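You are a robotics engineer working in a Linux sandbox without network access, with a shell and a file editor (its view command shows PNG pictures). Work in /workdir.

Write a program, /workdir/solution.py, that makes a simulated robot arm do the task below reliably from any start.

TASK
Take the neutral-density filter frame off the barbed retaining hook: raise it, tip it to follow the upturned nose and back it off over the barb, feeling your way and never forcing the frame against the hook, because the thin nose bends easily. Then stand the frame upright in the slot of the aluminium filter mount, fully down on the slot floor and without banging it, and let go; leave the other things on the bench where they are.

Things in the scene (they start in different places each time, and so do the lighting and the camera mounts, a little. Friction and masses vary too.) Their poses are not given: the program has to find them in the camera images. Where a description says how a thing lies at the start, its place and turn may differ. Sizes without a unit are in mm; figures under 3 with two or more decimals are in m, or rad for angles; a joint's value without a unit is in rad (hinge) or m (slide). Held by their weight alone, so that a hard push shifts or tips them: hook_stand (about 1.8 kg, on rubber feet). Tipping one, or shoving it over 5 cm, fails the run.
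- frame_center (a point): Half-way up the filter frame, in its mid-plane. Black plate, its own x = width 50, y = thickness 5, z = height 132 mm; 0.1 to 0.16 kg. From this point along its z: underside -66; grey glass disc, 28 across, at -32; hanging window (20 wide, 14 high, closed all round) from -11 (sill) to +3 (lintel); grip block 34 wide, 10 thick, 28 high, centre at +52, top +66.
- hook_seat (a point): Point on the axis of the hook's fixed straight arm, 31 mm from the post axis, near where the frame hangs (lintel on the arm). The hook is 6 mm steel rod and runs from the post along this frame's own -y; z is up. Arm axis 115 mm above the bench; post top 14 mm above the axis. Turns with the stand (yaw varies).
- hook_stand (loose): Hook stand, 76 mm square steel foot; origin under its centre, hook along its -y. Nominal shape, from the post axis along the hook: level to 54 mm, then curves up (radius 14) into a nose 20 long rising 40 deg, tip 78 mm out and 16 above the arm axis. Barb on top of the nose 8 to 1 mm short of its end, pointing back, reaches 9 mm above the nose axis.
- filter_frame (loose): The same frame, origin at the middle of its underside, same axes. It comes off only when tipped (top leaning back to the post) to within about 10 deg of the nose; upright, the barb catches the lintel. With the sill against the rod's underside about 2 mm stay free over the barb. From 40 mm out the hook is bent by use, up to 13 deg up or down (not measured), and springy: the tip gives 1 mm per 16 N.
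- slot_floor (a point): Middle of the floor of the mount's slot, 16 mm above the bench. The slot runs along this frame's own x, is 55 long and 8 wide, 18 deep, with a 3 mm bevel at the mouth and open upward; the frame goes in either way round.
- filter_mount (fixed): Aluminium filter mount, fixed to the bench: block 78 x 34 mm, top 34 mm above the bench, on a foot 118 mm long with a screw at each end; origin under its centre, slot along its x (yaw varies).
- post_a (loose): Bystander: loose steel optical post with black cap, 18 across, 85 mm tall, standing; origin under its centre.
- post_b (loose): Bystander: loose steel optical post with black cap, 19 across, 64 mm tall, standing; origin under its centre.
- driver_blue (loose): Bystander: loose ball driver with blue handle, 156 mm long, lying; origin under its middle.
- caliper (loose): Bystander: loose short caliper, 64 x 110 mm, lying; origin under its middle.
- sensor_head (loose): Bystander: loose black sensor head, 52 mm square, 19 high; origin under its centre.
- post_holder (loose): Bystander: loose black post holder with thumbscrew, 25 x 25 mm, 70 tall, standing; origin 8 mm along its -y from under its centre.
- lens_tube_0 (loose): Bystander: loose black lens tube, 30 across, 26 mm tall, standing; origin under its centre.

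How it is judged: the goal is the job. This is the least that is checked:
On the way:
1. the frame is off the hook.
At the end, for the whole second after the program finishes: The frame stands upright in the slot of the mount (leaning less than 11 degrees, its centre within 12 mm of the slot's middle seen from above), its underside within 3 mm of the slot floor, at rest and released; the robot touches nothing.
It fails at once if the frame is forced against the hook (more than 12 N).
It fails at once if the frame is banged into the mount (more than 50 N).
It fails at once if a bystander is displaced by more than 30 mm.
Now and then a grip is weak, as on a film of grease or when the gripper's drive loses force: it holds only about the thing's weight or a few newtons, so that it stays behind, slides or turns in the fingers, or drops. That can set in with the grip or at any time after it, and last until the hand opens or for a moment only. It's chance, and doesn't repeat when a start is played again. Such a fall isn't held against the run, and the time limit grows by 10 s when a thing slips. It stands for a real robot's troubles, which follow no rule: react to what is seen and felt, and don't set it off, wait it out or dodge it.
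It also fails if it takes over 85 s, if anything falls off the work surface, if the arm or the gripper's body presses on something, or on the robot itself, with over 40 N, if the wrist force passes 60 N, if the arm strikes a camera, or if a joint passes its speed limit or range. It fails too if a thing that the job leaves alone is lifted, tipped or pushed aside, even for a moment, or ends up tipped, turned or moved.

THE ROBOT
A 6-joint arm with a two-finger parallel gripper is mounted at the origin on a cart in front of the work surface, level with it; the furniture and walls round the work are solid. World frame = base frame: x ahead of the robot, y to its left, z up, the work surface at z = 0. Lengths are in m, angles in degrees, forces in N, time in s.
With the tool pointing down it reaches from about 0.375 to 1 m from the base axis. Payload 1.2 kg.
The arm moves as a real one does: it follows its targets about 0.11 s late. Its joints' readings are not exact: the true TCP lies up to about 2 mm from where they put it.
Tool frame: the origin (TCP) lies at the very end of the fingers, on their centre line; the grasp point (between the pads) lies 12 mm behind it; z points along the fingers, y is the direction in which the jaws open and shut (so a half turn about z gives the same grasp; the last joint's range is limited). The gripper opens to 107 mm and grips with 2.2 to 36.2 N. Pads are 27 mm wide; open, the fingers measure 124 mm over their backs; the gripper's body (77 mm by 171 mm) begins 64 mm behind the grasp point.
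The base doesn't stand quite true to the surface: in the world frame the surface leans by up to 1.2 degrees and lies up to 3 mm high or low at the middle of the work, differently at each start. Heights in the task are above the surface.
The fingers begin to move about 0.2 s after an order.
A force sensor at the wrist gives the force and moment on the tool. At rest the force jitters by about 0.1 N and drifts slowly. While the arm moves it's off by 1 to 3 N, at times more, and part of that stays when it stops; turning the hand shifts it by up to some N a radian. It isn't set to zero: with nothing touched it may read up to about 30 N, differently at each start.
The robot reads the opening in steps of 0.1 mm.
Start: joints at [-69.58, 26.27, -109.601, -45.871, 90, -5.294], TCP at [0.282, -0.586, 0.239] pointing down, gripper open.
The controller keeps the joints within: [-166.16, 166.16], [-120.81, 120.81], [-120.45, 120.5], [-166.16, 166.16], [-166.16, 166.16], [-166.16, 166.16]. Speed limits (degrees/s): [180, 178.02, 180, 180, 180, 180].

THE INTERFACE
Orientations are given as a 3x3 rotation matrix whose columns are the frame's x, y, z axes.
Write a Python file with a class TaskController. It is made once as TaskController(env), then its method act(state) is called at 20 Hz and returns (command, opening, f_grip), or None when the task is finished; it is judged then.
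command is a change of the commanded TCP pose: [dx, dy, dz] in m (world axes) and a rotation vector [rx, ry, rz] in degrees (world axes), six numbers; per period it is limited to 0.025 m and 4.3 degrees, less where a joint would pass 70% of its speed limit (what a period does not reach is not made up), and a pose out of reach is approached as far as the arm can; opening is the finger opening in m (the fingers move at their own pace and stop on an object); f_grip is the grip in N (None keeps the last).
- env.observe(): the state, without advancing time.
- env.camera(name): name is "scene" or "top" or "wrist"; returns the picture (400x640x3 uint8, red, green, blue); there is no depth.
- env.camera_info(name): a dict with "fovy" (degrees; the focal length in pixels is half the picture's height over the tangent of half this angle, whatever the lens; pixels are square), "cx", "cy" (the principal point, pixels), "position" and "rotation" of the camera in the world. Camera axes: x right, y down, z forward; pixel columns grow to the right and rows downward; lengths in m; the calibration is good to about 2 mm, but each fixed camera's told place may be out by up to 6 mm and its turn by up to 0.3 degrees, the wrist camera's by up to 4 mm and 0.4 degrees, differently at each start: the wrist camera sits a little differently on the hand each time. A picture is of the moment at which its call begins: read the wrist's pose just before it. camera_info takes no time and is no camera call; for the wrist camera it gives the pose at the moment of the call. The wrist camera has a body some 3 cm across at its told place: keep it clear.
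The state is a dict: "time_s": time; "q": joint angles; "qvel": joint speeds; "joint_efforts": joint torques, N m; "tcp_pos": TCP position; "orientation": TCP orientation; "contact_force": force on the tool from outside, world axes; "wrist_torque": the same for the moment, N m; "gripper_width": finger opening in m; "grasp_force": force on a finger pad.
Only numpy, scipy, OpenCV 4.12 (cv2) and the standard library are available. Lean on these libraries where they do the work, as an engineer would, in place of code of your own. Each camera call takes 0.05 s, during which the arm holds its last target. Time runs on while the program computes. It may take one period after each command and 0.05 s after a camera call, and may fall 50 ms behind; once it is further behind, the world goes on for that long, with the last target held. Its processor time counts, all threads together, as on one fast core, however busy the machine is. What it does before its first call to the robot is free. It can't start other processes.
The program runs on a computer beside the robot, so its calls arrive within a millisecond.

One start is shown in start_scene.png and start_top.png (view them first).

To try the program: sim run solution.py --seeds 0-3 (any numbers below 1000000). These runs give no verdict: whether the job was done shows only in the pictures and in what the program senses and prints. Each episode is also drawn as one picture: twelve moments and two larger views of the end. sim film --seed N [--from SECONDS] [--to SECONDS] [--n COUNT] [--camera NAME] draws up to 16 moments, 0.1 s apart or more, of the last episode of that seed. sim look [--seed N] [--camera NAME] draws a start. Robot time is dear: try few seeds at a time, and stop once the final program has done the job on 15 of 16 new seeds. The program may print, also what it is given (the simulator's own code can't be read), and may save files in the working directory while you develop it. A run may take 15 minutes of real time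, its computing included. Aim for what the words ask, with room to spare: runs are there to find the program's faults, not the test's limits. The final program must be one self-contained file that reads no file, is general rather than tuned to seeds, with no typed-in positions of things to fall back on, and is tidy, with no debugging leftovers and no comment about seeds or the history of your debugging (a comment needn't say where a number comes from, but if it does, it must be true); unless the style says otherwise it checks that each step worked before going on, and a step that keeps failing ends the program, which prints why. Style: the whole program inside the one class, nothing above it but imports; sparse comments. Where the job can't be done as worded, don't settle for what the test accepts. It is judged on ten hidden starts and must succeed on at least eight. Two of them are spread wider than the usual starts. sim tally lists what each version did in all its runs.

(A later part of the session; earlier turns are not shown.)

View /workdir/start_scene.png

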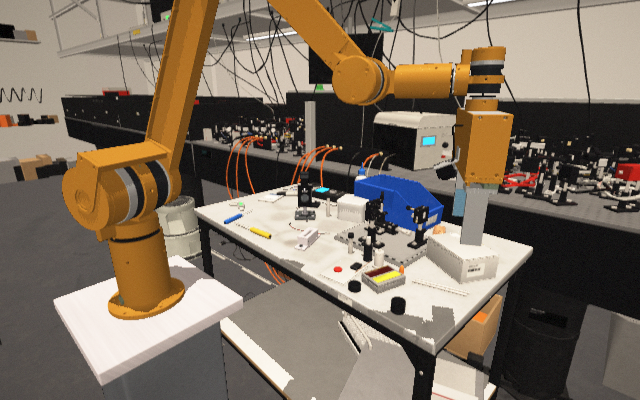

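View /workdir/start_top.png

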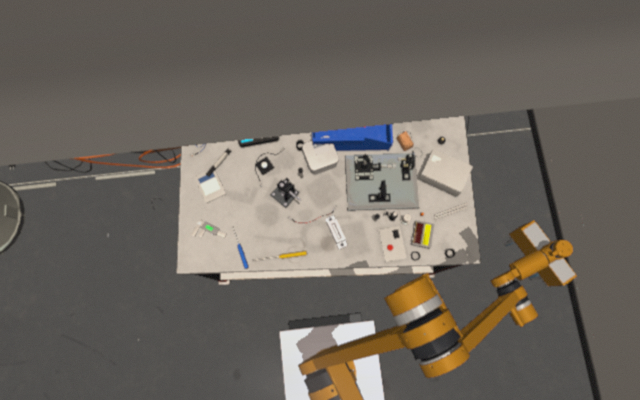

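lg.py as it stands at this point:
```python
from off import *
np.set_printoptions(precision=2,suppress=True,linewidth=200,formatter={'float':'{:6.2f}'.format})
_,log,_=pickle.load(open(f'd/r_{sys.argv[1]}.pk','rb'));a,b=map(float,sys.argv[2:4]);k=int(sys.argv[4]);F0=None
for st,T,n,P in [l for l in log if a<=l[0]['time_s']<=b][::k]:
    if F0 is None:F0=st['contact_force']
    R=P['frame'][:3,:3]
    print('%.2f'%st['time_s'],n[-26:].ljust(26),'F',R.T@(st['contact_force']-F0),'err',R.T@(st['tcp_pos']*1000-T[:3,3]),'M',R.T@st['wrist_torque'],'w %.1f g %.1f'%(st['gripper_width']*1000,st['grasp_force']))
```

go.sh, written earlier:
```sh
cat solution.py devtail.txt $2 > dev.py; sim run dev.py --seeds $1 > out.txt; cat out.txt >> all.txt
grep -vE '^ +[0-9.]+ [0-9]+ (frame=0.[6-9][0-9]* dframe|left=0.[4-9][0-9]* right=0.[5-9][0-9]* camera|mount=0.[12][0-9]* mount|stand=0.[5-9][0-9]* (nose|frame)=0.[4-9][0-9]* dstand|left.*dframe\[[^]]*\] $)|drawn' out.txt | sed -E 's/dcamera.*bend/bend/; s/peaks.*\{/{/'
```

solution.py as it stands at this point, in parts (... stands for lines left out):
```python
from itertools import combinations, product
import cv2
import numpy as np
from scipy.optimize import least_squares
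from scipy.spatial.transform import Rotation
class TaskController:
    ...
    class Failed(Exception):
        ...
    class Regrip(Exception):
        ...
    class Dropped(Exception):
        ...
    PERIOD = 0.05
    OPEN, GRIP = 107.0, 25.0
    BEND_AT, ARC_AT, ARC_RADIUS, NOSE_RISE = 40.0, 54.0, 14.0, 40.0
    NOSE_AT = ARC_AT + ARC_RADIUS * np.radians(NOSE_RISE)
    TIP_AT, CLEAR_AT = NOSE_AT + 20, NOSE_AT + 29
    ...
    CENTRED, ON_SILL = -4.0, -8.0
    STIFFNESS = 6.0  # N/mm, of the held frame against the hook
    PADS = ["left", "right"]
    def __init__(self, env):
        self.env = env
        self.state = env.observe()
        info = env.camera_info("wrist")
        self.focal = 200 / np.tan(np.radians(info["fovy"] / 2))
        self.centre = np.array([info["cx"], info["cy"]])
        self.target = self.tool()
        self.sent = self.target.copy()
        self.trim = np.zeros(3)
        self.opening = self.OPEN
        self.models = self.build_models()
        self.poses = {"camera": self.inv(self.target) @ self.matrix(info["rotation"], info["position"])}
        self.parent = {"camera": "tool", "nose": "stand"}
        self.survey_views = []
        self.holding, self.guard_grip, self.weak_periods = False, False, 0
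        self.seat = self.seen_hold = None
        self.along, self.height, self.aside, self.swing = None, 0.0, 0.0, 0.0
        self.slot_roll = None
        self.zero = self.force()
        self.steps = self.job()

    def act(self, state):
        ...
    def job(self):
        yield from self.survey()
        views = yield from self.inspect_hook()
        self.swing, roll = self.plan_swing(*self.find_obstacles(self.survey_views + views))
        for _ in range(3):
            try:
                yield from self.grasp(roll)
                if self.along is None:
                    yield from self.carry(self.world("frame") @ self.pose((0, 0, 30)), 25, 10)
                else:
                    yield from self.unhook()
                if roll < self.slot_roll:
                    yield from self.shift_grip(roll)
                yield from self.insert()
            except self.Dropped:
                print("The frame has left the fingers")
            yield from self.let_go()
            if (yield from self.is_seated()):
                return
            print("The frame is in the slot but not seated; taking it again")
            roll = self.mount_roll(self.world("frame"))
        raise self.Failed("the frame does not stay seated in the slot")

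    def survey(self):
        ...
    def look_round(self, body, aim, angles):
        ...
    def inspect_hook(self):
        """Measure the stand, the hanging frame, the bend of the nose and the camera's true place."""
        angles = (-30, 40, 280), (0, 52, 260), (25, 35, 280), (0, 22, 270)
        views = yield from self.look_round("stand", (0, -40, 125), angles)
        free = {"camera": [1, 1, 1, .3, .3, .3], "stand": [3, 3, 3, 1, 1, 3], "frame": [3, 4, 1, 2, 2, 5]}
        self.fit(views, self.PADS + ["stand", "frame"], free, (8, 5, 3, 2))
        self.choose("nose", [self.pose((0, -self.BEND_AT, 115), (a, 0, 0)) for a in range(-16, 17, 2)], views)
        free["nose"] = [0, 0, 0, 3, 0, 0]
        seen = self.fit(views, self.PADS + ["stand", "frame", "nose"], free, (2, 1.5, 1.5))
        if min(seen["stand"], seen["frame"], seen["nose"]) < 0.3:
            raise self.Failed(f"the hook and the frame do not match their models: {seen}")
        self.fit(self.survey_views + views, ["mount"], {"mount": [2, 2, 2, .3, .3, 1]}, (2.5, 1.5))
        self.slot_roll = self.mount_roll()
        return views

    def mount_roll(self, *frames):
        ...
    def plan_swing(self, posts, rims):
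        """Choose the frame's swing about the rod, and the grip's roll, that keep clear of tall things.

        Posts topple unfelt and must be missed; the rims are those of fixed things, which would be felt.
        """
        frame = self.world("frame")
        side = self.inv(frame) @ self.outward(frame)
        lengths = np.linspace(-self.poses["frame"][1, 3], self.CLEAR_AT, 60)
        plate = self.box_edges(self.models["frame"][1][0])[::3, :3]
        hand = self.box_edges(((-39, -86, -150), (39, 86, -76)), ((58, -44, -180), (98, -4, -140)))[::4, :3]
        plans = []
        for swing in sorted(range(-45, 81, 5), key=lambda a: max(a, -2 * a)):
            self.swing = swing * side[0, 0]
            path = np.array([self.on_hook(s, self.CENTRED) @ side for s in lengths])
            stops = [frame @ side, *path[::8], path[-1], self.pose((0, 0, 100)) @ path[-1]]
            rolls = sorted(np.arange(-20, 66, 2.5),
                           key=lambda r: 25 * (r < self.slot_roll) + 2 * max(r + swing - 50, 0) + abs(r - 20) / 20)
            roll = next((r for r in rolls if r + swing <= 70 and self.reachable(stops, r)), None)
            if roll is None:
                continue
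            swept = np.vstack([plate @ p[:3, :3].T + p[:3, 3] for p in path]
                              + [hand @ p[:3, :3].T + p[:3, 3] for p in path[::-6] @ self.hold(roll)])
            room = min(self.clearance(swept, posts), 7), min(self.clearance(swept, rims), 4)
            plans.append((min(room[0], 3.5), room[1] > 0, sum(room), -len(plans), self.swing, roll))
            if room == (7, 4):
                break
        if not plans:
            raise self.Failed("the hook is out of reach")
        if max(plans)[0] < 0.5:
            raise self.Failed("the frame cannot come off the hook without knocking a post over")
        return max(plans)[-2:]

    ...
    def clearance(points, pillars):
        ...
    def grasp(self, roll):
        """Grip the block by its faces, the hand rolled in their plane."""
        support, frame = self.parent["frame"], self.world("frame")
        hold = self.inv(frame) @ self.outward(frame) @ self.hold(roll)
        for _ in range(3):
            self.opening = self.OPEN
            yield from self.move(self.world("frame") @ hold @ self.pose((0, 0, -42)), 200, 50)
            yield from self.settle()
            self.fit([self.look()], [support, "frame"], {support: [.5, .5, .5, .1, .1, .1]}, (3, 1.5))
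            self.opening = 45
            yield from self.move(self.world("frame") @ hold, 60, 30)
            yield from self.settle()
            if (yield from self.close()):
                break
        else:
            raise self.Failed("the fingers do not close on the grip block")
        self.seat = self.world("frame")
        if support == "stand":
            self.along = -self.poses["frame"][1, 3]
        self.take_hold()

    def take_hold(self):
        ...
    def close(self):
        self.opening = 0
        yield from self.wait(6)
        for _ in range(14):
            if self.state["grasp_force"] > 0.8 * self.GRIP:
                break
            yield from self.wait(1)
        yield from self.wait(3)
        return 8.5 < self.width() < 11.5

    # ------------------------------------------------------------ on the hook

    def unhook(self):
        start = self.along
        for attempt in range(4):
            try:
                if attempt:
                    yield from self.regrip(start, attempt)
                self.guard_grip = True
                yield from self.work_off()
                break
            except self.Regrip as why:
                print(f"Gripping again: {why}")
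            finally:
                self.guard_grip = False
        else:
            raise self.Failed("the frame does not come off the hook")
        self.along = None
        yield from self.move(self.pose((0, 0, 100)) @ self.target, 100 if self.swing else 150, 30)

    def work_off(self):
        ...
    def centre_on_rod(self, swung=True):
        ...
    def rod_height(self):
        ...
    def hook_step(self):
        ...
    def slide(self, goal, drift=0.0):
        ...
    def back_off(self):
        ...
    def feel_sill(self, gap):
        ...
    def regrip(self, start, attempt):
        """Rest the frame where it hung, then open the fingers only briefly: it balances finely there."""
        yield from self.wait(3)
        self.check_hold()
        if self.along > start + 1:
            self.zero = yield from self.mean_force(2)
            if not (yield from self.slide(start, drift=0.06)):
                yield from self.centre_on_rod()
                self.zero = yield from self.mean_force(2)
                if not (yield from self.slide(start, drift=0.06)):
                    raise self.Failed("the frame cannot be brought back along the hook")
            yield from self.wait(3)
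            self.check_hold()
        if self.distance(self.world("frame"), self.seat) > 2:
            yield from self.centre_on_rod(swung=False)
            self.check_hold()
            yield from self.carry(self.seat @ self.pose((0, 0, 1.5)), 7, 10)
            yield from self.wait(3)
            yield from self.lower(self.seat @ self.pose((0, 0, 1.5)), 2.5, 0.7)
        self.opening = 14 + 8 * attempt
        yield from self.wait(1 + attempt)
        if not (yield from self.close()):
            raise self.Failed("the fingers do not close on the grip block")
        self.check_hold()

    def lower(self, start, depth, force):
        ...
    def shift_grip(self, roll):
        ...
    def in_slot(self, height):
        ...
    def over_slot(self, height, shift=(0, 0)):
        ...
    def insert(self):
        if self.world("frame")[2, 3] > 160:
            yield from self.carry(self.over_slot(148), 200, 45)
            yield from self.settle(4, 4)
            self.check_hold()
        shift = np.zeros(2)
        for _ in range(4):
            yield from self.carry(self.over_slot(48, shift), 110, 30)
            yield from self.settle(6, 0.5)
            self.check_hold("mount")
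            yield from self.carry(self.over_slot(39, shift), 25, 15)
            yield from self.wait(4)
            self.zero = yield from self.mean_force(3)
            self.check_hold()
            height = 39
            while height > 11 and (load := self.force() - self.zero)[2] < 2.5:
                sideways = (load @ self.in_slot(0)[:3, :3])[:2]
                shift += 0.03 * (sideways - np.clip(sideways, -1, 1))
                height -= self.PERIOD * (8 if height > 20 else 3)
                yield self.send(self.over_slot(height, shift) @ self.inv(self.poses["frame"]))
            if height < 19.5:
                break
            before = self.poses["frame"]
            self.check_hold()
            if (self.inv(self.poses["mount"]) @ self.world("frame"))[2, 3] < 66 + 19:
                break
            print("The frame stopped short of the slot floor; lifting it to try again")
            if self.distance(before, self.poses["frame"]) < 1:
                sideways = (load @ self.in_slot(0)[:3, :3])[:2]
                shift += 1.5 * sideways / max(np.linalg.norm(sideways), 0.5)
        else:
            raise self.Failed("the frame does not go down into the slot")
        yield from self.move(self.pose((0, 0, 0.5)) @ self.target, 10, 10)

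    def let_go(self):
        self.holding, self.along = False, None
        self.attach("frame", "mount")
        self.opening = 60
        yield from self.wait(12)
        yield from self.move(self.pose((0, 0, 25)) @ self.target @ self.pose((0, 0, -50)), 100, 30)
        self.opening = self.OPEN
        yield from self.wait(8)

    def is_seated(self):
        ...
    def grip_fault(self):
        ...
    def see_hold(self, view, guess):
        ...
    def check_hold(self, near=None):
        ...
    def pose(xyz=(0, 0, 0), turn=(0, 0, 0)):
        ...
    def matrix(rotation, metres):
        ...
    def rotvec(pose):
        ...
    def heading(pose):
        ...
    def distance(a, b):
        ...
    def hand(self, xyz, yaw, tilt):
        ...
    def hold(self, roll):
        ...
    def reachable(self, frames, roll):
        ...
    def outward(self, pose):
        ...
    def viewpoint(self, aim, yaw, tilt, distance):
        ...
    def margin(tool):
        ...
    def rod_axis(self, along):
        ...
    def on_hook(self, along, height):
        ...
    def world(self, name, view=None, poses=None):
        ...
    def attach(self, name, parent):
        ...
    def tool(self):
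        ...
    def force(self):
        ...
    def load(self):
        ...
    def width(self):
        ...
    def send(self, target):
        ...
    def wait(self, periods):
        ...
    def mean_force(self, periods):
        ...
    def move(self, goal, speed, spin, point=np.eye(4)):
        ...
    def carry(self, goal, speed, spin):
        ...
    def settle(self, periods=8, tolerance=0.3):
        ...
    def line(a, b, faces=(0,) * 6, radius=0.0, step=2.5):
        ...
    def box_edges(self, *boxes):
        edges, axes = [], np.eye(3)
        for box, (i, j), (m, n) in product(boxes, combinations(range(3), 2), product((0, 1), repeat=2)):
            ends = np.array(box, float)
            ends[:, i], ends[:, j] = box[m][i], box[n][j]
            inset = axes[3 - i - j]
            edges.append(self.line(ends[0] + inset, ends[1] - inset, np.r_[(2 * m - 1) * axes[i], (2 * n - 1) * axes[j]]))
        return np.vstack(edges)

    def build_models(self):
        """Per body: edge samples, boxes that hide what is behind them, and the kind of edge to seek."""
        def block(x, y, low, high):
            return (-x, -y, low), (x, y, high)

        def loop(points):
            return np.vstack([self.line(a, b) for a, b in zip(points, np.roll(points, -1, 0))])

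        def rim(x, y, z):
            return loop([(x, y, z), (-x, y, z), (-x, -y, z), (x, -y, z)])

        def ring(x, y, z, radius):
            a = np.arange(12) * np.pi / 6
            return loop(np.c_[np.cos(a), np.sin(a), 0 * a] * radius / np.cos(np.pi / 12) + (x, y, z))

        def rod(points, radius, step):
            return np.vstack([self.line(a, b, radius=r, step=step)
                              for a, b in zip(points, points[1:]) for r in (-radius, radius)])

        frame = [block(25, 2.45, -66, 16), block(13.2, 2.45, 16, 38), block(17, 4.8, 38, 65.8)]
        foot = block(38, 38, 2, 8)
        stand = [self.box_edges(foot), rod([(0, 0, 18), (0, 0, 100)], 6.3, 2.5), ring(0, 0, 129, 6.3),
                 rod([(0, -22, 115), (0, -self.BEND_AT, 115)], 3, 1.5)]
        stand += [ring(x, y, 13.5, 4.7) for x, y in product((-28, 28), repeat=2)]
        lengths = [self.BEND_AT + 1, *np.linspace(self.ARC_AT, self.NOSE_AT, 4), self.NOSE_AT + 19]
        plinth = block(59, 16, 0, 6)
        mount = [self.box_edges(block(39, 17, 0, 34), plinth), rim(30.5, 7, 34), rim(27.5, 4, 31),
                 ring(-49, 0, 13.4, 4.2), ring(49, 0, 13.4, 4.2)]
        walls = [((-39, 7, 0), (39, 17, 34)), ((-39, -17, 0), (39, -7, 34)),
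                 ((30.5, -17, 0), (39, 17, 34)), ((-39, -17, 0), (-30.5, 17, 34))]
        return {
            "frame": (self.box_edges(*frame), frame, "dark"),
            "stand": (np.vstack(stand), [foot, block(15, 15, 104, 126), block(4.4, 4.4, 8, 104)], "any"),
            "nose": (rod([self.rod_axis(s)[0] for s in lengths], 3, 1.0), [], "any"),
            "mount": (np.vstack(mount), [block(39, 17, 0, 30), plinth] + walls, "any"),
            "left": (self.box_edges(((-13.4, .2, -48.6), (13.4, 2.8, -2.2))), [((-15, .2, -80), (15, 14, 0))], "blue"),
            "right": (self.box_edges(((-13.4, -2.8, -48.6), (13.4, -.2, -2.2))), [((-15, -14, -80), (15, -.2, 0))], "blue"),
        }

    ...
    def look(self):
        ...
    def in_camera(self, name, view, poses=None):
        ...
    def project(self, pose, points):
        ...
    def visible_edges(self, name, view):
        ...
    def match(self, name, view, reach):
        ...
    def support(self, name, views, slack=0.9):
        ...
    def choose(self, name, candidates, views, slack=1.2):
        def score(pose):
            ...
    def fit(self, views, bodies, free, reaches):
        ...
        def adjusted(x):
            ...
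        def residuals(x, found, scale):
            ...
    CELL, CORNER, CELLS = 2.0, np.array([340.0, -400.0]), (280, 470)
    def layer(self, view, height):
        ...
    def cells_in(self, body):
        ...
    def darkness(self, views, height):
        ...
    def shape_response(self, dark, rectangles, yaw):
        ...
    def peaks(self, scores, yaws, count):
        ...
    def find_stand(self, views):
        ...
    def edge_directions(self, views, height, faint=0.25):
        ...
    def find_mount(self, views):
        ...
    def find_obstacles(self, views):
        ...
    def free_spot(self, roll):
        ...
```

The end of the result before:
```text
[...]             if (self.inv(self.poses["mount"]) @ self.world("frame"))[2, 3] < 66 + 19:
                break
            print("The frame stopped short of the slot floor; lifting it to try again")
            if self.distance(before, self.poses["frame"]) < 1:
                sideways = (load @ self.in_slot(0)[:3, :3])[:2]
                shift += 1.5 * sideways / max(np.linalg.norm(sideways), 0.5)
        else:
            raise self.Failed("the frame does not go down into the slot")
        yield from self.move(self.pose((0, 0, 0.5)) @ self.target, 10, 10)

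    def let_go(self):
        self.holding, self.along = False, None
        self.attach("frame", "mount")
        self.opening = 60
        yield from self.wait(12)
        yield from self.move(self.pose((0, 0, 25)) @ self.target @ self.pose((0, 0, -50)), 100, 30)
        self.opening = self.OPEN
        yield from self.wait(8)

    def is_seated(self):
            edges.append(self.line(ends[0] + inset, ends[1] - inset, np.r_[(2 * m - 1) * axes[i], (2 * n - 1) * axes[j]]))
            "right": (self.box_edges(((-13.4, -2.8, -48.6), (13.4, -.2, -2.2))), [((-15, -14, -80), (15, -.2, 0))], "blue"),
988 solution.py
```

```bash
cd /workdir; python3 - <<'E'
s=open('solution.py').read()
def rep(a,b):
    global s
    assert s.count(a)==1,(a,s.count(a)); s=s.replace(a,b)
rep('''        for _ in range(3):
            self.opening = self.OPEN
            yield from self.move(self.world("frame") @ hold @ self.pose((0, 0, -42)), 200, 50)
            yield from self.settle()
            self.fit([self.look()], [support, "frame"], {support: [.5, .5, .5, .1, .1, .1]}, (3, 1.5))
''','''        free = {support: [.5, .5, .5, .1, .1, .1]}
        for _ in range(3):
            yield from self.move(self.world("frame") @ hold @ self.pose((0, 0, -42)), 200, 50)
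            yield from self.settle()
            self.fit([self.look()], [support, "frame"], free, (3, 1.5))
''')
rep('''            if (yield from self.close()):
                break
''','''            if (yield from self.close()):
                break
            self.opening, free["frame"] = self.OPEN, [1, 2, 1, 2, 2, 2]
            yield from self.wait(12)
''')
rep('''            edges.append(self.line(ends[0] + inset, ends[1] - inset, np.r_[(2 * m - 1) * axes[i], (2 * n - 1) * axes[j]]))
''','''            faces = np.r_[(2 * m - 1) * axes[i], (2 * n - 1) * axes[j]]
            edges.append(self.line(ends[0] + inset, ends[1] - inset, faces))
''')
i=s.index('            "left": (self.box'); j=s.index("        }\n",i)
s=s[:i]+'''            "left": pad(1),
            "right": pad(-1),
'''+s[j:]
rep('''        frame = [block(25''','''        def pad(side):
            rubber, finger = sorted((0.2 * side, 2.8 * side)), sorted((0.2 * side, 14 * side))
            outline = self.box_edges(((-13.4, rubber[0], -48.6), (13.4, rubber[1], -2.2)))
            return outline, [((-15, finger[0], -80), (15, finger[1], 0))], "blue"

        frame = [block(25''')
rep('''        self.along, self.height, self.aside, self.swing = None''','''        # The frame on the hook: length along the rod, the rod's place in the window, its turn about the rod.
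        self.along, self.height, self.aside, self.swing = None''')
rep('''        self.parent = {"camera"''','''        # Each pose is relative to its parent body, or to the world if it has none.
        self.parent = {"camera"''')
rep('''            plans.append((min''','''            # Ranked: posts missed, then rims missed, then the most room, then the least swing.
            plans.append((min''')
open('solution.py','w').write(s)
E
grep -oE "def \w+" solution.py | sort | uniq -d; sed -n '440,560p' solution.py; sed -i 's/^grep -vE .^ +\[0-9.\]+ \[0-9\]+ (/&stand=0.[5-9][0-9]* frame=0.[4-9][0-9]* stand|mount=0.4[0-9]* mount|frame=0.[6-9][0-9]* mount|/' go.sh; sh go.sh 100-107
```

```text
        yield from self.wait(12)
        yield from self.move(self.pose((0, 0, 25)) @ self.target @ self.pose((0, 0, -50)), 100, 30)
        self.opening = self.OPEN
        yield from self.wait(8)

    def is_seated(self):
        """True if the released frame stands upright on the slot floor, False if it is otherwise in the slot."""
        guesses = [self.pose((0, 0, z), (lean, 0, 0)) @ self.pose((0, 0, 66))
                   for z in (16, 31) for lean in range(-12, 13, 2)]
        views = [self.look()]
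        for closer in False, True:
            if closer:
                yield from self.move(self.pose((0, 0, 40)) @ self.target, 150, 30)
                views = yield from self.look_round("mount", (0, 0, 100), [(-25, 30, 300), (0, 22, 290)])
            self.choose("frame", guesses, views, 3)
            free = {"frame": [1, 1, .5, 4, 1, 2], "mount": [.5, .5, .5, 0, 0, 0]}
            seen = self.fit(views, ["frame", "mount"], free, (6, 3, 1.5))["frame"] > 0.45
            frame = self.poses["frame"]
            underside = (frame @ [0, 0, -66, 1])[:3]
            if seen and underside[2] < 19 and np.linalg.norm(underside[:2]) < 6 and frame[2, 2] > np.cos(np.radians(8)):
                return True
        if not seen:
            raise self.Failed("the frame is not in the slot; it has fallen")
        return False

    # ------------------------------------------------------ watching the grip

    def grip_fault(self):
        if self.holding and self.width() < 4:
            self.holding = False
            return self.Dropped()
        weak = self.state["grasp_force"] < 0.6 * self.GRIP or not 8 < self.width() < 12
        self.weak_periods = self.weak_periods + 1 if weak else 0
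        if self.guard_grip and self.weak_periods > 12 and self.along < self.TIP_AT:
            return self.Regrip("the fingers have lost their force")
        return None

    def see_hold(self, view, guess):
        """The frame's pose in the hand as the picture shows it."""
        kept, self.poses["frame"] = self.poses["frame"], guess
        free = {"frame": [2, .15, 2, .15, 2, .15]}
        seen = self.fit([view], ["frame"], free, (4, 2, 1.5))["frame"]
        if seen < 0.65:
            block = guess @ self.pose((0, 0, 52))
            slid = [block @ self.pose((0, 0, z), (0, a, 0)) @ self.pose((0, 0, -52))
                    for z in range(-24, 13, 4) for a in range(-24, 25, 6)]
            self.choose("frame", [self.poses["frame"]] + slid, [view], 2)
            seen = self.fit([view], ["frame"], free, (6, 3, 1.5))["frame"]
        hold, self.poses["frame"] = self.poses["frame"], kept
        return hold if seen > 0.4 else guess

    def check_hold(self, near=None):
        """Allow for any slip in the fingers and return its size; refresh the pose of the body near."""
        view = self.look()
        hold = self.see_hold(view, self.seen_hold)
        slip = self.distance(hold, self.seen_hold)
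        if slip > 1.2:
            print(f"The frame has moved {slip:.1f} mm in the fingers")
            self.poses["frame"] = hold @ self.inv(self.seen_hold) @ self.poses["frame"]
            self.seen_hold = hold
            if self.along is not None:
                self.height = self.rod_height()
        if near:
            bodies = [near, "nose"] if near == "stand" else [near]
            self.fit([view], bodies, {near: [.4, .4, .4, .05, .05, .1]}, (3, 1.5))
        return slip

    # --------------------------------------------------------------- geometry

    inv = staticmethod(np.linalg.inv)

    @staticmethod
    def pose(xyz=(0, 0, 0), turn=(0, 0, 0)):
        pose = np.eye(4)
        pose[:3, :3] = cv2.Rodrigues(np.radians(turn, dtype=float))[0]
        pose[:3, 3] = xyz
        return pose

    @staticmethod
    def matrix(rotation, metres):
        return np.vstack([np.c_[rotation, 1000 * np.asarray(metres)], [0, 0, 0, 1]])

    @staticmethod
    def rotvec(pose):
        return Rotation.from_matrix(pose[:3, :3]).as_rotvec(degrees=True)

    @staticmethod
    def heading(pose):
        return np.degrees(np.arctan2(pose[1, 0], pose[0, 0]))

    @staticmethod
    def distance(a, b):
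        """How far apart two poses of the frame put its window or its underside."""
        return np.linalg.norm((a - b) @ [[0, 0], [0, 0], [-4, -66], [1, 1]], axis=0).max()

    def hand(self, xyz, yaw, tilt):
        """Tool pointing down, then leant by tilt towards its camera side."""
        return self.pose(xyz, (0, 0, yaw)) @ self.pose(turn=(0, tilt, 0)) @ self.pose(turn=(180, 0, 0))

    def hold(self, roll):
        """Tool pose in the frame's axes, the middle of the pads on the middle of the block."""
        return self.hand((0, 0, 52), 0, roll) @ self.pose((0, 0, 12))

    def reachable(self, frames, roll):
        hold = self.hold(roll)
        return all(self.margin(frame @ hold) > 2 for frame in frames)

    def outward(self, pose):
        """The pose or its half turn about z, whichever has x pointing away from the robot."""
        return pose if pose[:2, 0] @ pose[:2, 3] > 0 else pose @ self.pose(turn=(0, 0, 180))

    def viewpoint(self, aim, yaw, tilt, distance):
        """Tool pose that shows aim above and between the fingers, from the nearest angle within reach."""
        sight = (self.poses["camera"] @ [0.05 * distance, -0.08 * distance, distance, 1])[:3]
        angles = product(range(-40, 41, 10), range(tilt % 4 + 4, 61, 4))
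        for turn, lean in sorted(angles, key=lambda a: abs(a[0]) + abs(a[1] - tilt)):
            tool = self.hand(aim, yaw + turn, lean) @ self.pose(-sight)
            if self.margin(tool) > 2:
                return tool
        raise self.Failed("no viewpoint within reach")

seed 100: ran (63.23 s, 3.27 s of it while the program computed)
  {'wrist_N': 3.95, 'joint_speed': 0.46}
  printed:
    id 21207278
    6.0 2 mount=0.51 mount[429.52 -93.3   -3.56   0.66   0.52  18.26] 
    12.8 8 left=0.48 right=0.75 stand=0.74 frame=0.72 nose=0.69 bend 4.4
    12.8 9 mount=0.56 dmount[-0.61 -0.35  2.64  0.44 -0.22  0.2 ] 
    PLAN [ 0.  47.5] 47.5 [] 0
    18.20 DIP 14.77521926164627 unhook/work_off/centre_on_rod/wait
    The frame has moved 2.1 mm in the fingers
    The frame has moved 2.0 mm in the fingers
    Gripping again: the frame stays behind
    18.9 regrip from 30.788151713795873 -1.6871304325678267
    21.10 DIP 0.0 unhook/regrip/regrip/close/wait
    21.4 regripped [0.15 0.06 0.17] [-0.   -0.05  0.01]
    30.9 touch at -7.01
    40.1 26 mount=0.48 dmount[-0.09 -1.15  0.33  0.01  0.    0.07] 
    45.0 floor at [ 0.23 -0.06 16.08]
    49.0 FOUND False [ 0.4   1.4  15.82] [ 8.71 -0.25  0.11]
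    The frame is in the slot but not seated; taking it again
    50.5 30 mount=0.55 frame=0.75 dmount[ 0.42 -0.01  0.07 -0.11  0.02  0.09] 
    55.1 34 mount=0.51 dmount[-0.14 -0.18  0.21  0.    0.    0.05] 
    60.1 floor at [-0.07  0.16 15.39]
    61.8 FOUND True [-0.49  0.31 15.96] [-2.55 -0.02  0.44]
seed 101: ran (43.36 s, 3.31 s of it while the program computed)
  {'wrist_N': 2.21, 'joint_speed': 0.42}
  printed:
    id 17573527
    6.0 2 mount=0.54 mount[533.9  -26.59  -5.39   0.02  -1.08   9.48] 
    12.8 8 left=0.51 right=0.75 stand=0.76 frame=0.78 nose=0.67 bend 11.4
    12.8 9 mount=0.59 dmount[-0.87 -0.86  2.21 -0.31  0.11  0.17] 
    PLAN [ 0. 25.] 25.0 [[156.0, -53.0, 81.0]] 0
    26.5 touch at -6.66
    35.1 20 mount=0.64 dmount[ 0.18 -0.18  0.32  0.    0.   -0.  ] 
    40.3 floor at [ 0.21 -0.15 15.12]
    42.0 FOUND True [ 0.45  0.3  15.67] [-0.03 -0.    0.67]
seed 102: ran (45.7 s, 3.4 s of it while the program computed)
  {'wrist_N': 3.19, 'joint_speed': 0.47}
  printed:
    id 23111778
    12.9 8 left=0.5 right=0.71 stand=0.73 frame=0.74 nose=0.75 bend 12.1
    12.9 9 mount=0.51 dmount[-0.44 -0.44  1.71  0.06 -0.15  0.17] 
    PLAN [ 0. 45.] 45.0 [[99.0, -17.0, 85.0]] 241
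    26.7 touch at -6.82
    35.5 20 mount=0.31 dmount[-0.03 -0.26  0.21 -0.01  0.    0.  ] 
    40.4 floor at [ 0.05 -0.08 16.05]
    42.1 22 frame=0.58 mount=0.42 dframe[ 1.21 -0.56 -0.25  1.49 -1.61  0.82] dmount[ 0.13 -0.03  0.14  0.   -0.   -0.  ] 
    44.2 FOUND True [-0.29  0.61 14.71] [-0.23 -0.57  0.35]
seed 103: ran (44.32 s, 3.32 s of it while the program computed)
  {'wrist_N': 2.93, 'joint_speed': 0.44}
  printed:
    id 19750224
    6.0 2 mount=0.53 mount[456.6  -64.5   -6.65   0.07  -0.33   7.63] 
    12.8 8 left=0.51 right=0.75 stand=0.72 frame=0.69 nose=0.69 bend 4.4
    12.8 9 mount=0.53 dmount[-0.5  -0.79  2.61  0.82  0.04 -0.04] 
    PLAN [ 0. 40.] 40.0 [[189.0, -36.0, 82.0]] 0
    27.7 touch at -7.06
    36.1 20 mount=0.65 dmount[ 0.3  -0.46 -0.05 -0.01  0.    0.11] 
    41.1 floor at [-0.07 -0.05 15.51]
    42.9 FOUND True [ 0.05  0.37 15.8 ] [-0.15 -0.18  0.56]
seed 104: ran (44.99 s, 3.39 s of it while the program computed)
  {'wrist_N': 2.57, 'joint_speed': 0.49}
  printed:
    id 21591882
    13.1 8 left=0.48 right=0.68 stand=0.71 frame=0.7 nose=0.61 bend 3.7
    13.1 9 mount=0.53 dmount[-2.34 -1.5   0.24 -0.12  0.35 -0.07] 
    PLAN [ 0. 35.] 35.0 [[155.0, -50.0, 87.0]] 21
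    28.2 touch at -7.09
    37.0 20 mount=0.43 dmount[ 0.    0.4   0.07 -0.02  0.    0.04] 
    41.8 floor at [ 0.07 -0.2  16.27]
    43.6 FOUND True [ 0.02  0.5  16.  ] [-0.03 -0.56  0.66]
seed 105: ran (44.08 s, 3.18 s of it while the program computed)
  {'wrist_N': 3.99, 'joint_speed': 0.41}
  printed:
    id 22748003
    6.0 2 mount=0.58 mount[471.25 -16.53   0.44  -0.01   0.29  -5.93] 
    12.8 8 left=0.53 right=0.7 stand=0.79 frame=0.75 nose=0.73 bend 2.4
    12.8 9 mount=0.65 dmount[-0.71 -1.89  1.46  0.11  0.2   0.09] 
    PLAN [ 0. 35.] 35.0 [[156.0, -46.0, 85.0]] 0
    27.8 touch at -7.20
    36.1 20 mount=0.66 dmount[-0.12  0.08  0.32 -0.02  0.    0.04] 
    41.0 floor at [ 0.15 -0.06 16.02]
    42.7 FOUND True [ 0.55  0.59 15.79] [ 0.04 -0.5   0.77]
seed 106: ran (43.93 s, 3.17 s of it while the program computed)
  {'wrist_N': 2.34, 'joint_speed': 0.4}
  printed:
    id 17288205
    12.8 8 left=0.49 right=0.71 stand=0.7 frame=0.72 nose=0.62 bend -4.8
    12.8 9 mount=0.46 dmount[-2.14 -0.18  0.72  0.24  0.   -0.02] 
    PLAN [ 0. 35.] 25.0 [[196.0, 35.0, 82.0]] 0
    17.12 DIP 4.965178370475769 unhook/work_off/centre_on_rod/move
    The frame has moved 2.3 mm in the fingers
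    24.7 17 stand=0.68 nose=0.39 dstand[ 0.86  0.66  0.19  0.02 -0.05 -0.04] 
    27.3 touch at -6.89
    36.0 21 mount=0.6 dmount[-0.02 -0.66  0.45  0.01 -0.   -0.1 ] 
    40.8 floor at [ 0.28 -0.15 16.29]
    42.6 FOUND True [-0.07  0.42 15.87] [-0.37 -0.18  0.23]
seed 107: ran (59.81 s, 4.21 s of it while the program computed)
  {'wrist_N': 3.04, 'joint_speed': 0.67}
  printed:
    id 21263034
    6.0 2 mount=0.51 mount[ 483.85 -118.65   -3.64   -0.09    0.36  -15.07] 
    12.6 8 left=0.52 right=0.76 stand=0.78 frame=0.76 nose=0.66 bend -8.8
    12.6 9 mount=0.57 dmount[-0.5  -1.22  2.51 -0.17 -0.24  0.24] 
    PLAN [55. -5.] 30.0 [[52.0, -80.0, 85.0]] 267
    30.2 touch at -6.55
    49.7 24 mount=0.63 dmount[ 0.6  -0.59  0.42  0.01  0.01 -0.11] 
    54.5 floor at [ 0.    0.03 16.42]
    56.3 26 frame=0.55 mount=0.66 dframe[ 0.9  -0.58 -0.14  1.49 -1.67  0.66] dmount[ 0.38  0.01  0.46  0.   -0.   -0.  ] 
    58.3 FOUND True [-0.12  0.87 15.24] [ 0.07 -0.13  0.18]
8 run
```

```bash
cd /workdir; python3 lg.py 21207278 44 46.6 2; python3 lg.py 21207278 59.3 61 2; grep -A48 "seed 100: ran" out.txt | grep -E "stand\[|dstand|^ +(4|5|6)[0-9]\.[0-9] "|cut -c1-220;  sim film --seed 100 --from 45 --to 47.5 --n 12 --camera wrist
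```

View /workdir/pics/part_2_100.png

```text
44.00 insert/insert              F [  0.00   0.00   0.00] err [  0.05   0.03   0.51] M [ -0.02  -0.73   0.18] w 9.8 g 25.0
44.10 insert/insert              F [  0.07  -0.18   0.13] err [  0.05   0.03   0.50] M [ -0.01  -0.72   0.16] w 9.8 g 25.0
44.20 insert/insert              F [ -0.09  -0.06   0.13] err [  0.04   0.03   0.50] M [ -0.02  -0.72   0.17] w 9.8 g 25.0
44.30 insert/insert              F [ -0.18  -0.23   0.15] err [  0.04   0.03   0.50] M [ -0.01  -0.72   0.16] w 9.8 g 25.0
44.40 insert/insert              F [ -0.21  -0.21   0.11] err [  0.04   0.03   0.50] M [ -0.02  -0.73   0.16] w 9.8 g 25.0
44.50 insert/insert              F [ -0.12  -0.30  -0.08] err [  0.05   0.03   0.50] M [ -0.02  -0.72   0.16] w 9.8 g 25.0
44.60 insert/insert              F [ -0.20  -0.11   0.14] err [  0.05   0.04   0.50] M [ -0.02  -0.72   0.15] w 9.8 g 25.0
44.70 insert/insert              F [ -0.07  -0.01   1.90] err [  0.05   0.02   0.51] M [ -0.00  -0.51   0.16] w 9.8 g 25.0
44.80 insert/insert/move         F [ -0.20   0.26   4.57] err [  0.13  -0.02   0.35] M [  0.06  -0.03   0.12] w 9.8 g 25.0
44.90 insert/insert/move         F [ -0.27   0.26   5.34] err [  0.14  -0.04   0.10] M [  0.09   0.09   0.10] w 9.8 g 25.0
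45.00 insert/insert/move         F [ -0.27   0.35   5.62] err [  0.13  -0.04  -0.03] M [  0.10   0.10   0.09] w 9.8 g 25.0
45.10 let_go/wait                F [ -0.43   0.31   5.35] err [  0.14  -0.04  -0.03] M [  0.08   0.09   0.09] w 9.8 g 25.0
45.20 let_go/wait                F [ -0.32   0.35   5.45] err [  0.13  -0.04  -0.03] M [  0.08   0.10   0.09] w 9.8 g 25.0
45.30 let_go/wait                F [ -0.06  -0.23   1.73] err [  0.11   0.02  -0.09] M [ -0.02  -0.54   0.16] w 14.4 g 0.0
45.40 let_go/wait                F [ -0.17  -0.21   1.56] err [  0.07   0.04  -0.10] M [ -0.02  -0.55   0.15] w 32.6 g 0.0
45.50 let_go/wait                F [ -0.13  -0.26   1.50] err [  0.08   0.04  -0.10] M [ -0.02  -0.56   0.16] w 52.9 g 0.0
45.60 let_go/wait                F [ -0.20  -0.10   1.49] err [  0.07   0.04  -0.10] M [ -0.00  -0.54   0.15] w 59.2 g 0.0
45.70 let_go/move                F [ -0.05  -0.02   1.51] err [ -2.01   0.05  -3.38] M [ -0.01  -0.55   0.16] w 59.9 g 0.0
45.80 let_go/move                F [ -0.51  -0.37   0.84] err [ -7.28   0.49 -11.07] M [ -0.01  -0.56   0.16] w 60.0 g 0.0
45.90 let_go/move                F [  0.14  -0.07   0.64] err [-10.70   0.35 -17.01] M [ -0.01  -0.57   0.15] w 60.0 g 0.0
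46.00 let_go/move                F [ -0.48   0.11   1.01] err [-11.78   0.01 -19.26] M [ -0.03  -0.55   0.15] w 60.0 g 0.0
46.10 let_go/move                F [ -1.14   0.59   0.24] err [-11.24  -0.10 -18.49] M [ -0.02  -0.55   0.16] w 60.0 g 0.0
46.20 let_go/move                F [ -1.07  -0.67   0.80] err [ -8.80  -0.16 -14.65] M [ -0.01  -0.54   0.16] w 60.0 g 0.0
46.30 let_go/move                F [  0.35  -0.44   1.97] err [ -4.44  -0.15  -7.66] M [ -0.01  -0.54   0.15] w 60.0 g 0.0
46.40 let_go/wait                F [  0.08  -0.09   1.69] err [ -0.68  -0.11  -1.55] M [ -0.04  -0.54   0.15] w 60.0 g 0.0
46.50 let_go/wait                F [  0.15   0.33   1.26] err [ -0.09   0.09  -0.18] M [ -0.01  -0.56   0.16] w 60.0 g 0.0
46.60 let_go/wait                F [ -0.09   0.05   1.30] err [ -0.24   0.20  -0.08] M [ -0.02  -0.54   0.16] w 64.6 g 0.0
59.32 insert/insert              F [  0.00   0.00   0.00] err [ -0.15   0.22   0.14] M [ -0.02  -0.73   0.17] w 9.8 g 25.0
59.42 insert/insert              F [  0.15  -0.11   0.07] err [ -0.15   0.22   0.14] M [ -0.02  -0.73   0.15] w 9.8 g 25.0
59.52 insert/insert              F [  0.29  -0.00  -0.09] err [ -0.15   0.22   0.14] M [ -0.01  -0.73   0.16] w 9.8 g 25.0
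59.62 insert/insert              F [  0.12  -0.02  -0.07] err [ -0.14   0.23   0.14] M [ -0.02  -0.74   0.16] w 9.8 g 25.0
59.72 insert/insert              F [ -0.01   0.20   0.00] err [ -0.14   0.23   0.14] M [ -0.02  -0.72   0.15] w 9.8 g 25.0
59.82 insert/insert/move         F [ -0.27   0.18   3.86] err [ -0.16   0.20   0.06] M [  0.02  -0.16   0.14] w 9.8 g 25.0
59.92 insert/insert/move         F [ -0.53   0.51   4.74] err [ -0.12   0.16  -0.16] M [  0.09   0.05   0.11] w 9.8 g 25.0
60.02 insert/insert/move         F [ -0.59   0.69   5.15] err [ -0.14   0.16  -0.38] M [  0.09   0.08   0.12] w 9.8 g 25.0
60.12 let_go/wait                F [ -0.68   0.54   5.11] err [ -0.14   0.16  -0.41] M [  0.07   0.08   0.11] w 9.8 g 25.0
60.22 let_go/wait                F [ -0.50   0.43   4.98] err [ -0.14   0.16  -0.41] M [  0.08   0.07   0.11] w 9.8 g 25.0
60.32 let_go/wait                F [ -0.58   0.37   5.21] err [ -0.13   0.16  -0.41] M [  0.08   0.08   0.11] w 9.8 g 25.0
60.42 let_go/wait                F [  0.41   0.33   1.27] err [ -0.11   0.24  -0.46] M [ -0.00  -0.55   0.16] w 22.9 g 0.0
60.52 let_go/wait                F [  0.23   0.20   1.16] err [ -0.11   0.24  -0.47] M [ -0.01  -0.54   0.14] w 42.9 g 0.0
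60.62 let_go/wait                F [  0.26   0.10   1.16] err [ -0.11   0.25  -0.47] M [ -0.01  -0.56   0.15] w 57.4 g 0.0
60.72 let_go/move                F [  0.20   0.18   1.25] err [ -0.65   0.24  -1.33] M [ -0.01  -0.56   0.15] w 59.7 g 0.0
60.82 let_go/move                F [  0.15   0.40   0.77] err [ -4.62   0.40  -7.33] M [ -0.02  -0.57   0.16] w 60.0 g 0.0
60.92 let_go/move                F [ -0.45   0.96   0.79] err [ -9.45   0.67 -14.69] M [ -0.01  -0.57   0.15] w 60.0 g 0.0
    6.0 1 stand=0.56 frame=0.55 stand[576.24 293.18  -3.51   0.33   0.06  13.93] frame[  0.75 -29.93 115.    -0.36   0.2    1.94] 
    12.8 7 left=0.48 right=0.75 stand=0.74 frame=0.72 dcamera[-0.62 -0.44  0.22 -0.24  0.14 -0.23] dstand[-4.18 -1.05  0.53 -0.37  0.37 -0.12] dframe[-0.58 -0.85 -0.14  0.33 -0.39  0.99] 
    12.8 8 left=0.48 right=0.75 stand=0.74 frame=0.72 nose=0.69 dcamera[-0.06 -0.01 -0.   -0.01  0.01 -0.03] dstand[ 0.02  0.05  0.15  0.01 -0.02  0.01] dframe[ 0.03  0.01 -0.13  0.01  0.06 -0.  ] dnose[ 0.    0.    0.  
    14.9 10 stand=0.77 frame=0.76 dstand[-0.37 -0.15 -0.05 -0.04  0.05 -0.  ] 
    18.2 14 stand=0.77 nose=0.76 dstand[0.27 0.   0.46 0.01 0.02 0.06] 
    22.3 20 stand=0.74 nose=0.75 dstand[ 0.28 -0.    0.2  -0.01  0.01  0.02] 
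    28.2 22 stand=0.67 nose=0.57 dstand[ 0.91  0.44  0.02 -0.02 -0.02 -0.05] 
    40.1 25 frame=0.87 dframe[-0.08 -0.02  0.52 -0.01 -0.17  0.03] 
    40.1 26 mount=0.48 dmount[-0.09 -1.15  0.33  0.01  0.    0.07] 
    40.9 27 frame=0.87 dframe[-0.12 -0.02  0.48 -0.   -0.22  0.03] 
    45.0 floor at [ 0.23 -0.06 16.08]
    46.8 28 frame=0.79 mount=0.56 dframe[-0.71  0.33 -0.18  0.48  0.27  0.1 ] dmount[-0.18 -0.04 -0.25 -0.    0.    0.  ] 
    49.0 29 frame=0.79 mount=0.54 dframe[ 0.13  0.54 -0.38  0.71 -0.24  0.12] dmount[ 0.16  0.21  0.23 -0.    0.    0.  ] 
    49.0 FOUND False [ 0.4   1.4  15.82] [ 8.71 -0.25  0.11]
    50.5 30 mount=0.55 frame=0.75 dmount[ 0.42 -0.01  0.07 -0.11  0.02  0.09] 
    52.9 31 frame=0.81 dframe[-0.   -0.1   0.    0.19 -0.    0.22] 
    52.9 32 frame=0.86 dframe[-0.14 -0.02  0.98  0.05 -0.36  0.01] 
picture: /workdir/pics/part_2_100.png
```

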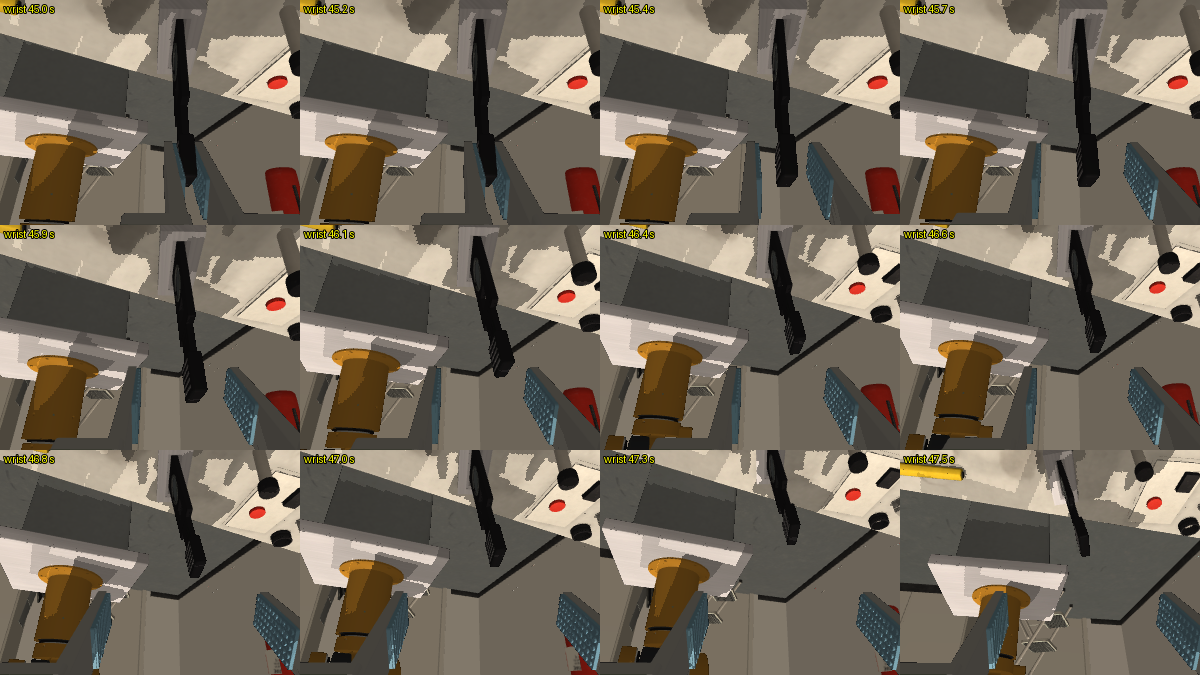

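```bash
cd /workdir; python3 - <<'E'
s=open('solution.py').read()
def rep(a,b):
    global s
    assert s.count(a)==1,(a,s.count(a)); s=s.replace(a,b)
def between(a,b,new):
    global s
    i=s.index(a); j=s.index(b,i); s=s[:i]+new+s[j:]
rep('''        self.fit(self.survey_views + views, ["mount"], {"mount": [2, 2, 2, .3, .3, 1]}, (2.5, 1.5))
''','''        # The tall stand shows the bench's lean better than the low mount does.
        mount = self.inv(self.poses["stand"]) @ self.poses["mount"]
        self.poses["mount"] = self.poses["stand"] @ self.pose(mount[:3, 3], (0, 0, self.heading(mount)))
        self.fit(self.survey_views + views, ["mount"], {"mount": [2, 2, 2, .03, .03, 1]}, (2.5, 1.5))
''')
rep('''        shift = np.zeros(2)
''','''        # Aim the frame as the camera sees it at the slot as the camera sees it.
        bias = self.inv(self.in_slot(0)) @ self.tool() @ (self.seen_hold - self.poses["frame"]) @ [0, 0, -66, 1]
        shift = np.array([0, -np.clip(bias[1], -0.8, 0.8)])
''')
rep('''        yield from self.move(self.pose((0, 0, 0.5)) @ self.target, 10, 10)
''','''        yield from self.wait(3)
        for _ in range(25):
            if self.load()[2] < 2.2:
                break
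            yield self.send(self.pose((0, 0, 0.06)) @ self.target)
''')
rep('''        self.opening = 60
        yield from self.wait(12)
''','''        # Barely open at first, so that the pads steady the frame on its narrow edge.
        for self.opening, periods in (11, 10), (13, 6), (60, 10):
            yield from self.wait(periods)
''')
s=s.replace('''        for self.opening, periods in (11, 10), (13, 6), (60, 10):
''','''        for opening, periods in (11, 10), (13, 6), (60, 10):
            self.opening = opening
''')
between('''            frame = self.poses["frame"]
            underside''','''        if not seen:''','''            frame = self.poses["frame"]
            underside = (frame @ [0, 0, -66, 1])[:3]
            down = underside[2] < 19 and np.linalg.norm(underside[:2]) < 6
            if seen and down and frame[2, 2] > np.cos(np.radians(8)) and (yield from self.is_still()):
                return True
''')
rep('''    # ------------------------------------------------------ watching the grip
''','''    def is_still(self):
        """Whether the frame keeps its lean over a few pictures."""
        leans = []
        for _ in range(3):
            self.fit([self.look()], ["frame"], {"frame": [0, .3, 0, 2, 0, 0]}, (5, 2, 1.5))
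            leans.append(self.rotvec(self.poses["frame"])[0])
            yield from self.wait(3)
        return np.ptp(leans) < 0.5

    # ------------------------------------------------------ watching the grip
''')
rep("100 if self.swing else 150","80 if self.swing else 150")
open('solution.py','w').write(s)
E
sh go.sh 100; python3 pl.py 21263034; python3 lg.py 21263034 35 42 6|cut -c1-100; python3 - <<'E'
import pickle,numpy as np
_,log,_=pickle.load(open('/workdir/d/r_21263034.pk','rb'))
k=np.argmax([abs(l[0]['qvel']).max() for l in log]);print(log[k][0]['time_s'],log[k][2],log[k][0]['qvel'].round(),log[k][0]['q'].round())
E
```

View /workdir/m.png

```text
seed 100: ran (45.73 s, 3.23 s of it while the program computed)
  {'wrist_N': 3.55, 'joint_speed': 0.46}
  printed:
    id 21207278
    6.0 2 mount=0.51 mount[429.52 -93.3   -3.56   0.66   0.52  18.26] 
    12.8 8 left=0.48 right=0.75 stand=0.74 frame=0.72 nose=0.69 bend 4.3
    12.8 9 mount=0.44 dmount[-1.19 -1.13  1.18  0.    0.    0.37] 
    PLAN [ 0.  47.5] 47.5 [] 0
    26.9 touch at -6.88
    36.1 20 mount=0.49 dmount[-0.27 -0.97  0.75  0.02  0.    0.  ] 
    41.4 floor at [-0.12 -0.66 16.9 ]
    44.4 FOUND True [-0.54  0.19 16.08] [-0.24 -0.23  0.27]
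1 run
d/r_21263034.pk [[52.0, -80.0, 85.0]] 288 {77} swing 54.99999999999999 roll -5.0 30.0 0.35 0.89
35.04 unhook/work_off/slide      F [  0.00   0.00   0.00] err [ -0.17   1.35   0.11] M [  0.40  -0.5
35.34 unhook/work_off/slide      F [ -0.09   0.32   0.22] err [ -0.17   1.33   0.10] M [  0.40  -0.5
35.64 unhook/move                F [  0.55  -0.11  -0.31] err [  9.82   7.46  -7.15] M [  0.43  -0.5
35.94 unhook/move                F [ -0.50   0.49  -0.93] err [ 14.57  10.70  -9.94] M [  0.40  -0.5
36.24 unhook/move                F [  0.54  -0.78  -1.00] err [  9.98   7.25  -6.72] M [  0.40  -0.5
36.54 shift_grip/carry/move      F [ -0.10  -0.48  -0.22] err [  2.61  -5.09  -3.26] M [  0.36  -0.5
36.84 shift_grip/carry/move      F [ -0.26  -0.70  -0.71] err [  9.14 -20.79 -13.05] M [  0.34  -0.5
37.14 shift_grip/carry/move      F [ -0.65  -0.23   0.11] err [  4.68 -29.72 -10.67] M [  0.22  -0.3
37.44 shift_grip/carry/move      F [ -1.46   0.26  -0.10] err [ -0.25 -26.69  -2.69] M [  0.08  -0.0
37.74 shift_grip/carry/move      F [  0.03   0.75   0.02] err [ -1.26 -11.23   0.98] M [ -0.01   0.1
38.04 shift_grip/carry/move      F [  0.09  -0.13  -0.00] err [ -0.11  -0.61   1.17] M [ -0.07   0.1
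38.39 shift_grip/carry/move      F [ -0.47  -0.21   1.54] err [  0.40  -0.18  22.21] M [ -0.08   0.1
38.69 shift_grip/carry/move      F [  0.41  -0.59  -0.25] err [ -0.10   0.20  28.53] M [ -0.07   0.1
38.99 shift_grip/carry/move      F [ -0.19   0.17  -0.13] err [ -0.53   0.63  20.28] M [ -0.08   0.1
39.29 shift_grip/settle/wait     F [  0.01  -0.25  -0.44] err [ -0.53   0.41   0.64] M [ -0.07   0.1
39.59 hift_grip/lower/mean_force F [ -0.23   0.21   0.18] err [  0.03   0.02   0.24] M [ -0.07   0.1
39.89 shift_grip/lower           F [ -0.22  -0.03   0.14] err [  0.17  -0.05   1.19] M [ -0.08   0.1
40.19 shift_grip/lower           F [  0.02   0.08   0.15] err [  0.16  -0.04   1.41] M [ -0.08   0.1
40.49 shift_grip/lower           F [ -0.14  -0.15   0.38] err [  0.01  -0.02   0.77] M [ -0.08   0.1
40.79 shift_grip/lower           F [ -0.11  -0.11   0.55] err [ -0.00  -0.02   0.72] M [ -0.08   0.1
41.09 shift_grip/lower           F [ -0.15  -0.02   0.42] err [ -0.01  -0.06   0.71] M [ -0.08   0.1
41.39 shift_grip/lower           F [ -0.06  -0.33   0.12] err [ -0.01  -0.06   0.71] M [ -0.07   0.1
41.69 shift_grip/wait            F [ -0.63   0.01   3.16] err [  0.27  -0.07   0.83] M [ -0.06   0.2
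41.99 shift_grip/move            F [ -0.12   0.03   1.29] err [  0.24  -0.05   0.19] M [ -0.09   0.1
14.6917 grasp/move [  -5.  -12.  -69. -121.   23.  -15.] [  2.  33. -99. -36.  87. -22.]
```

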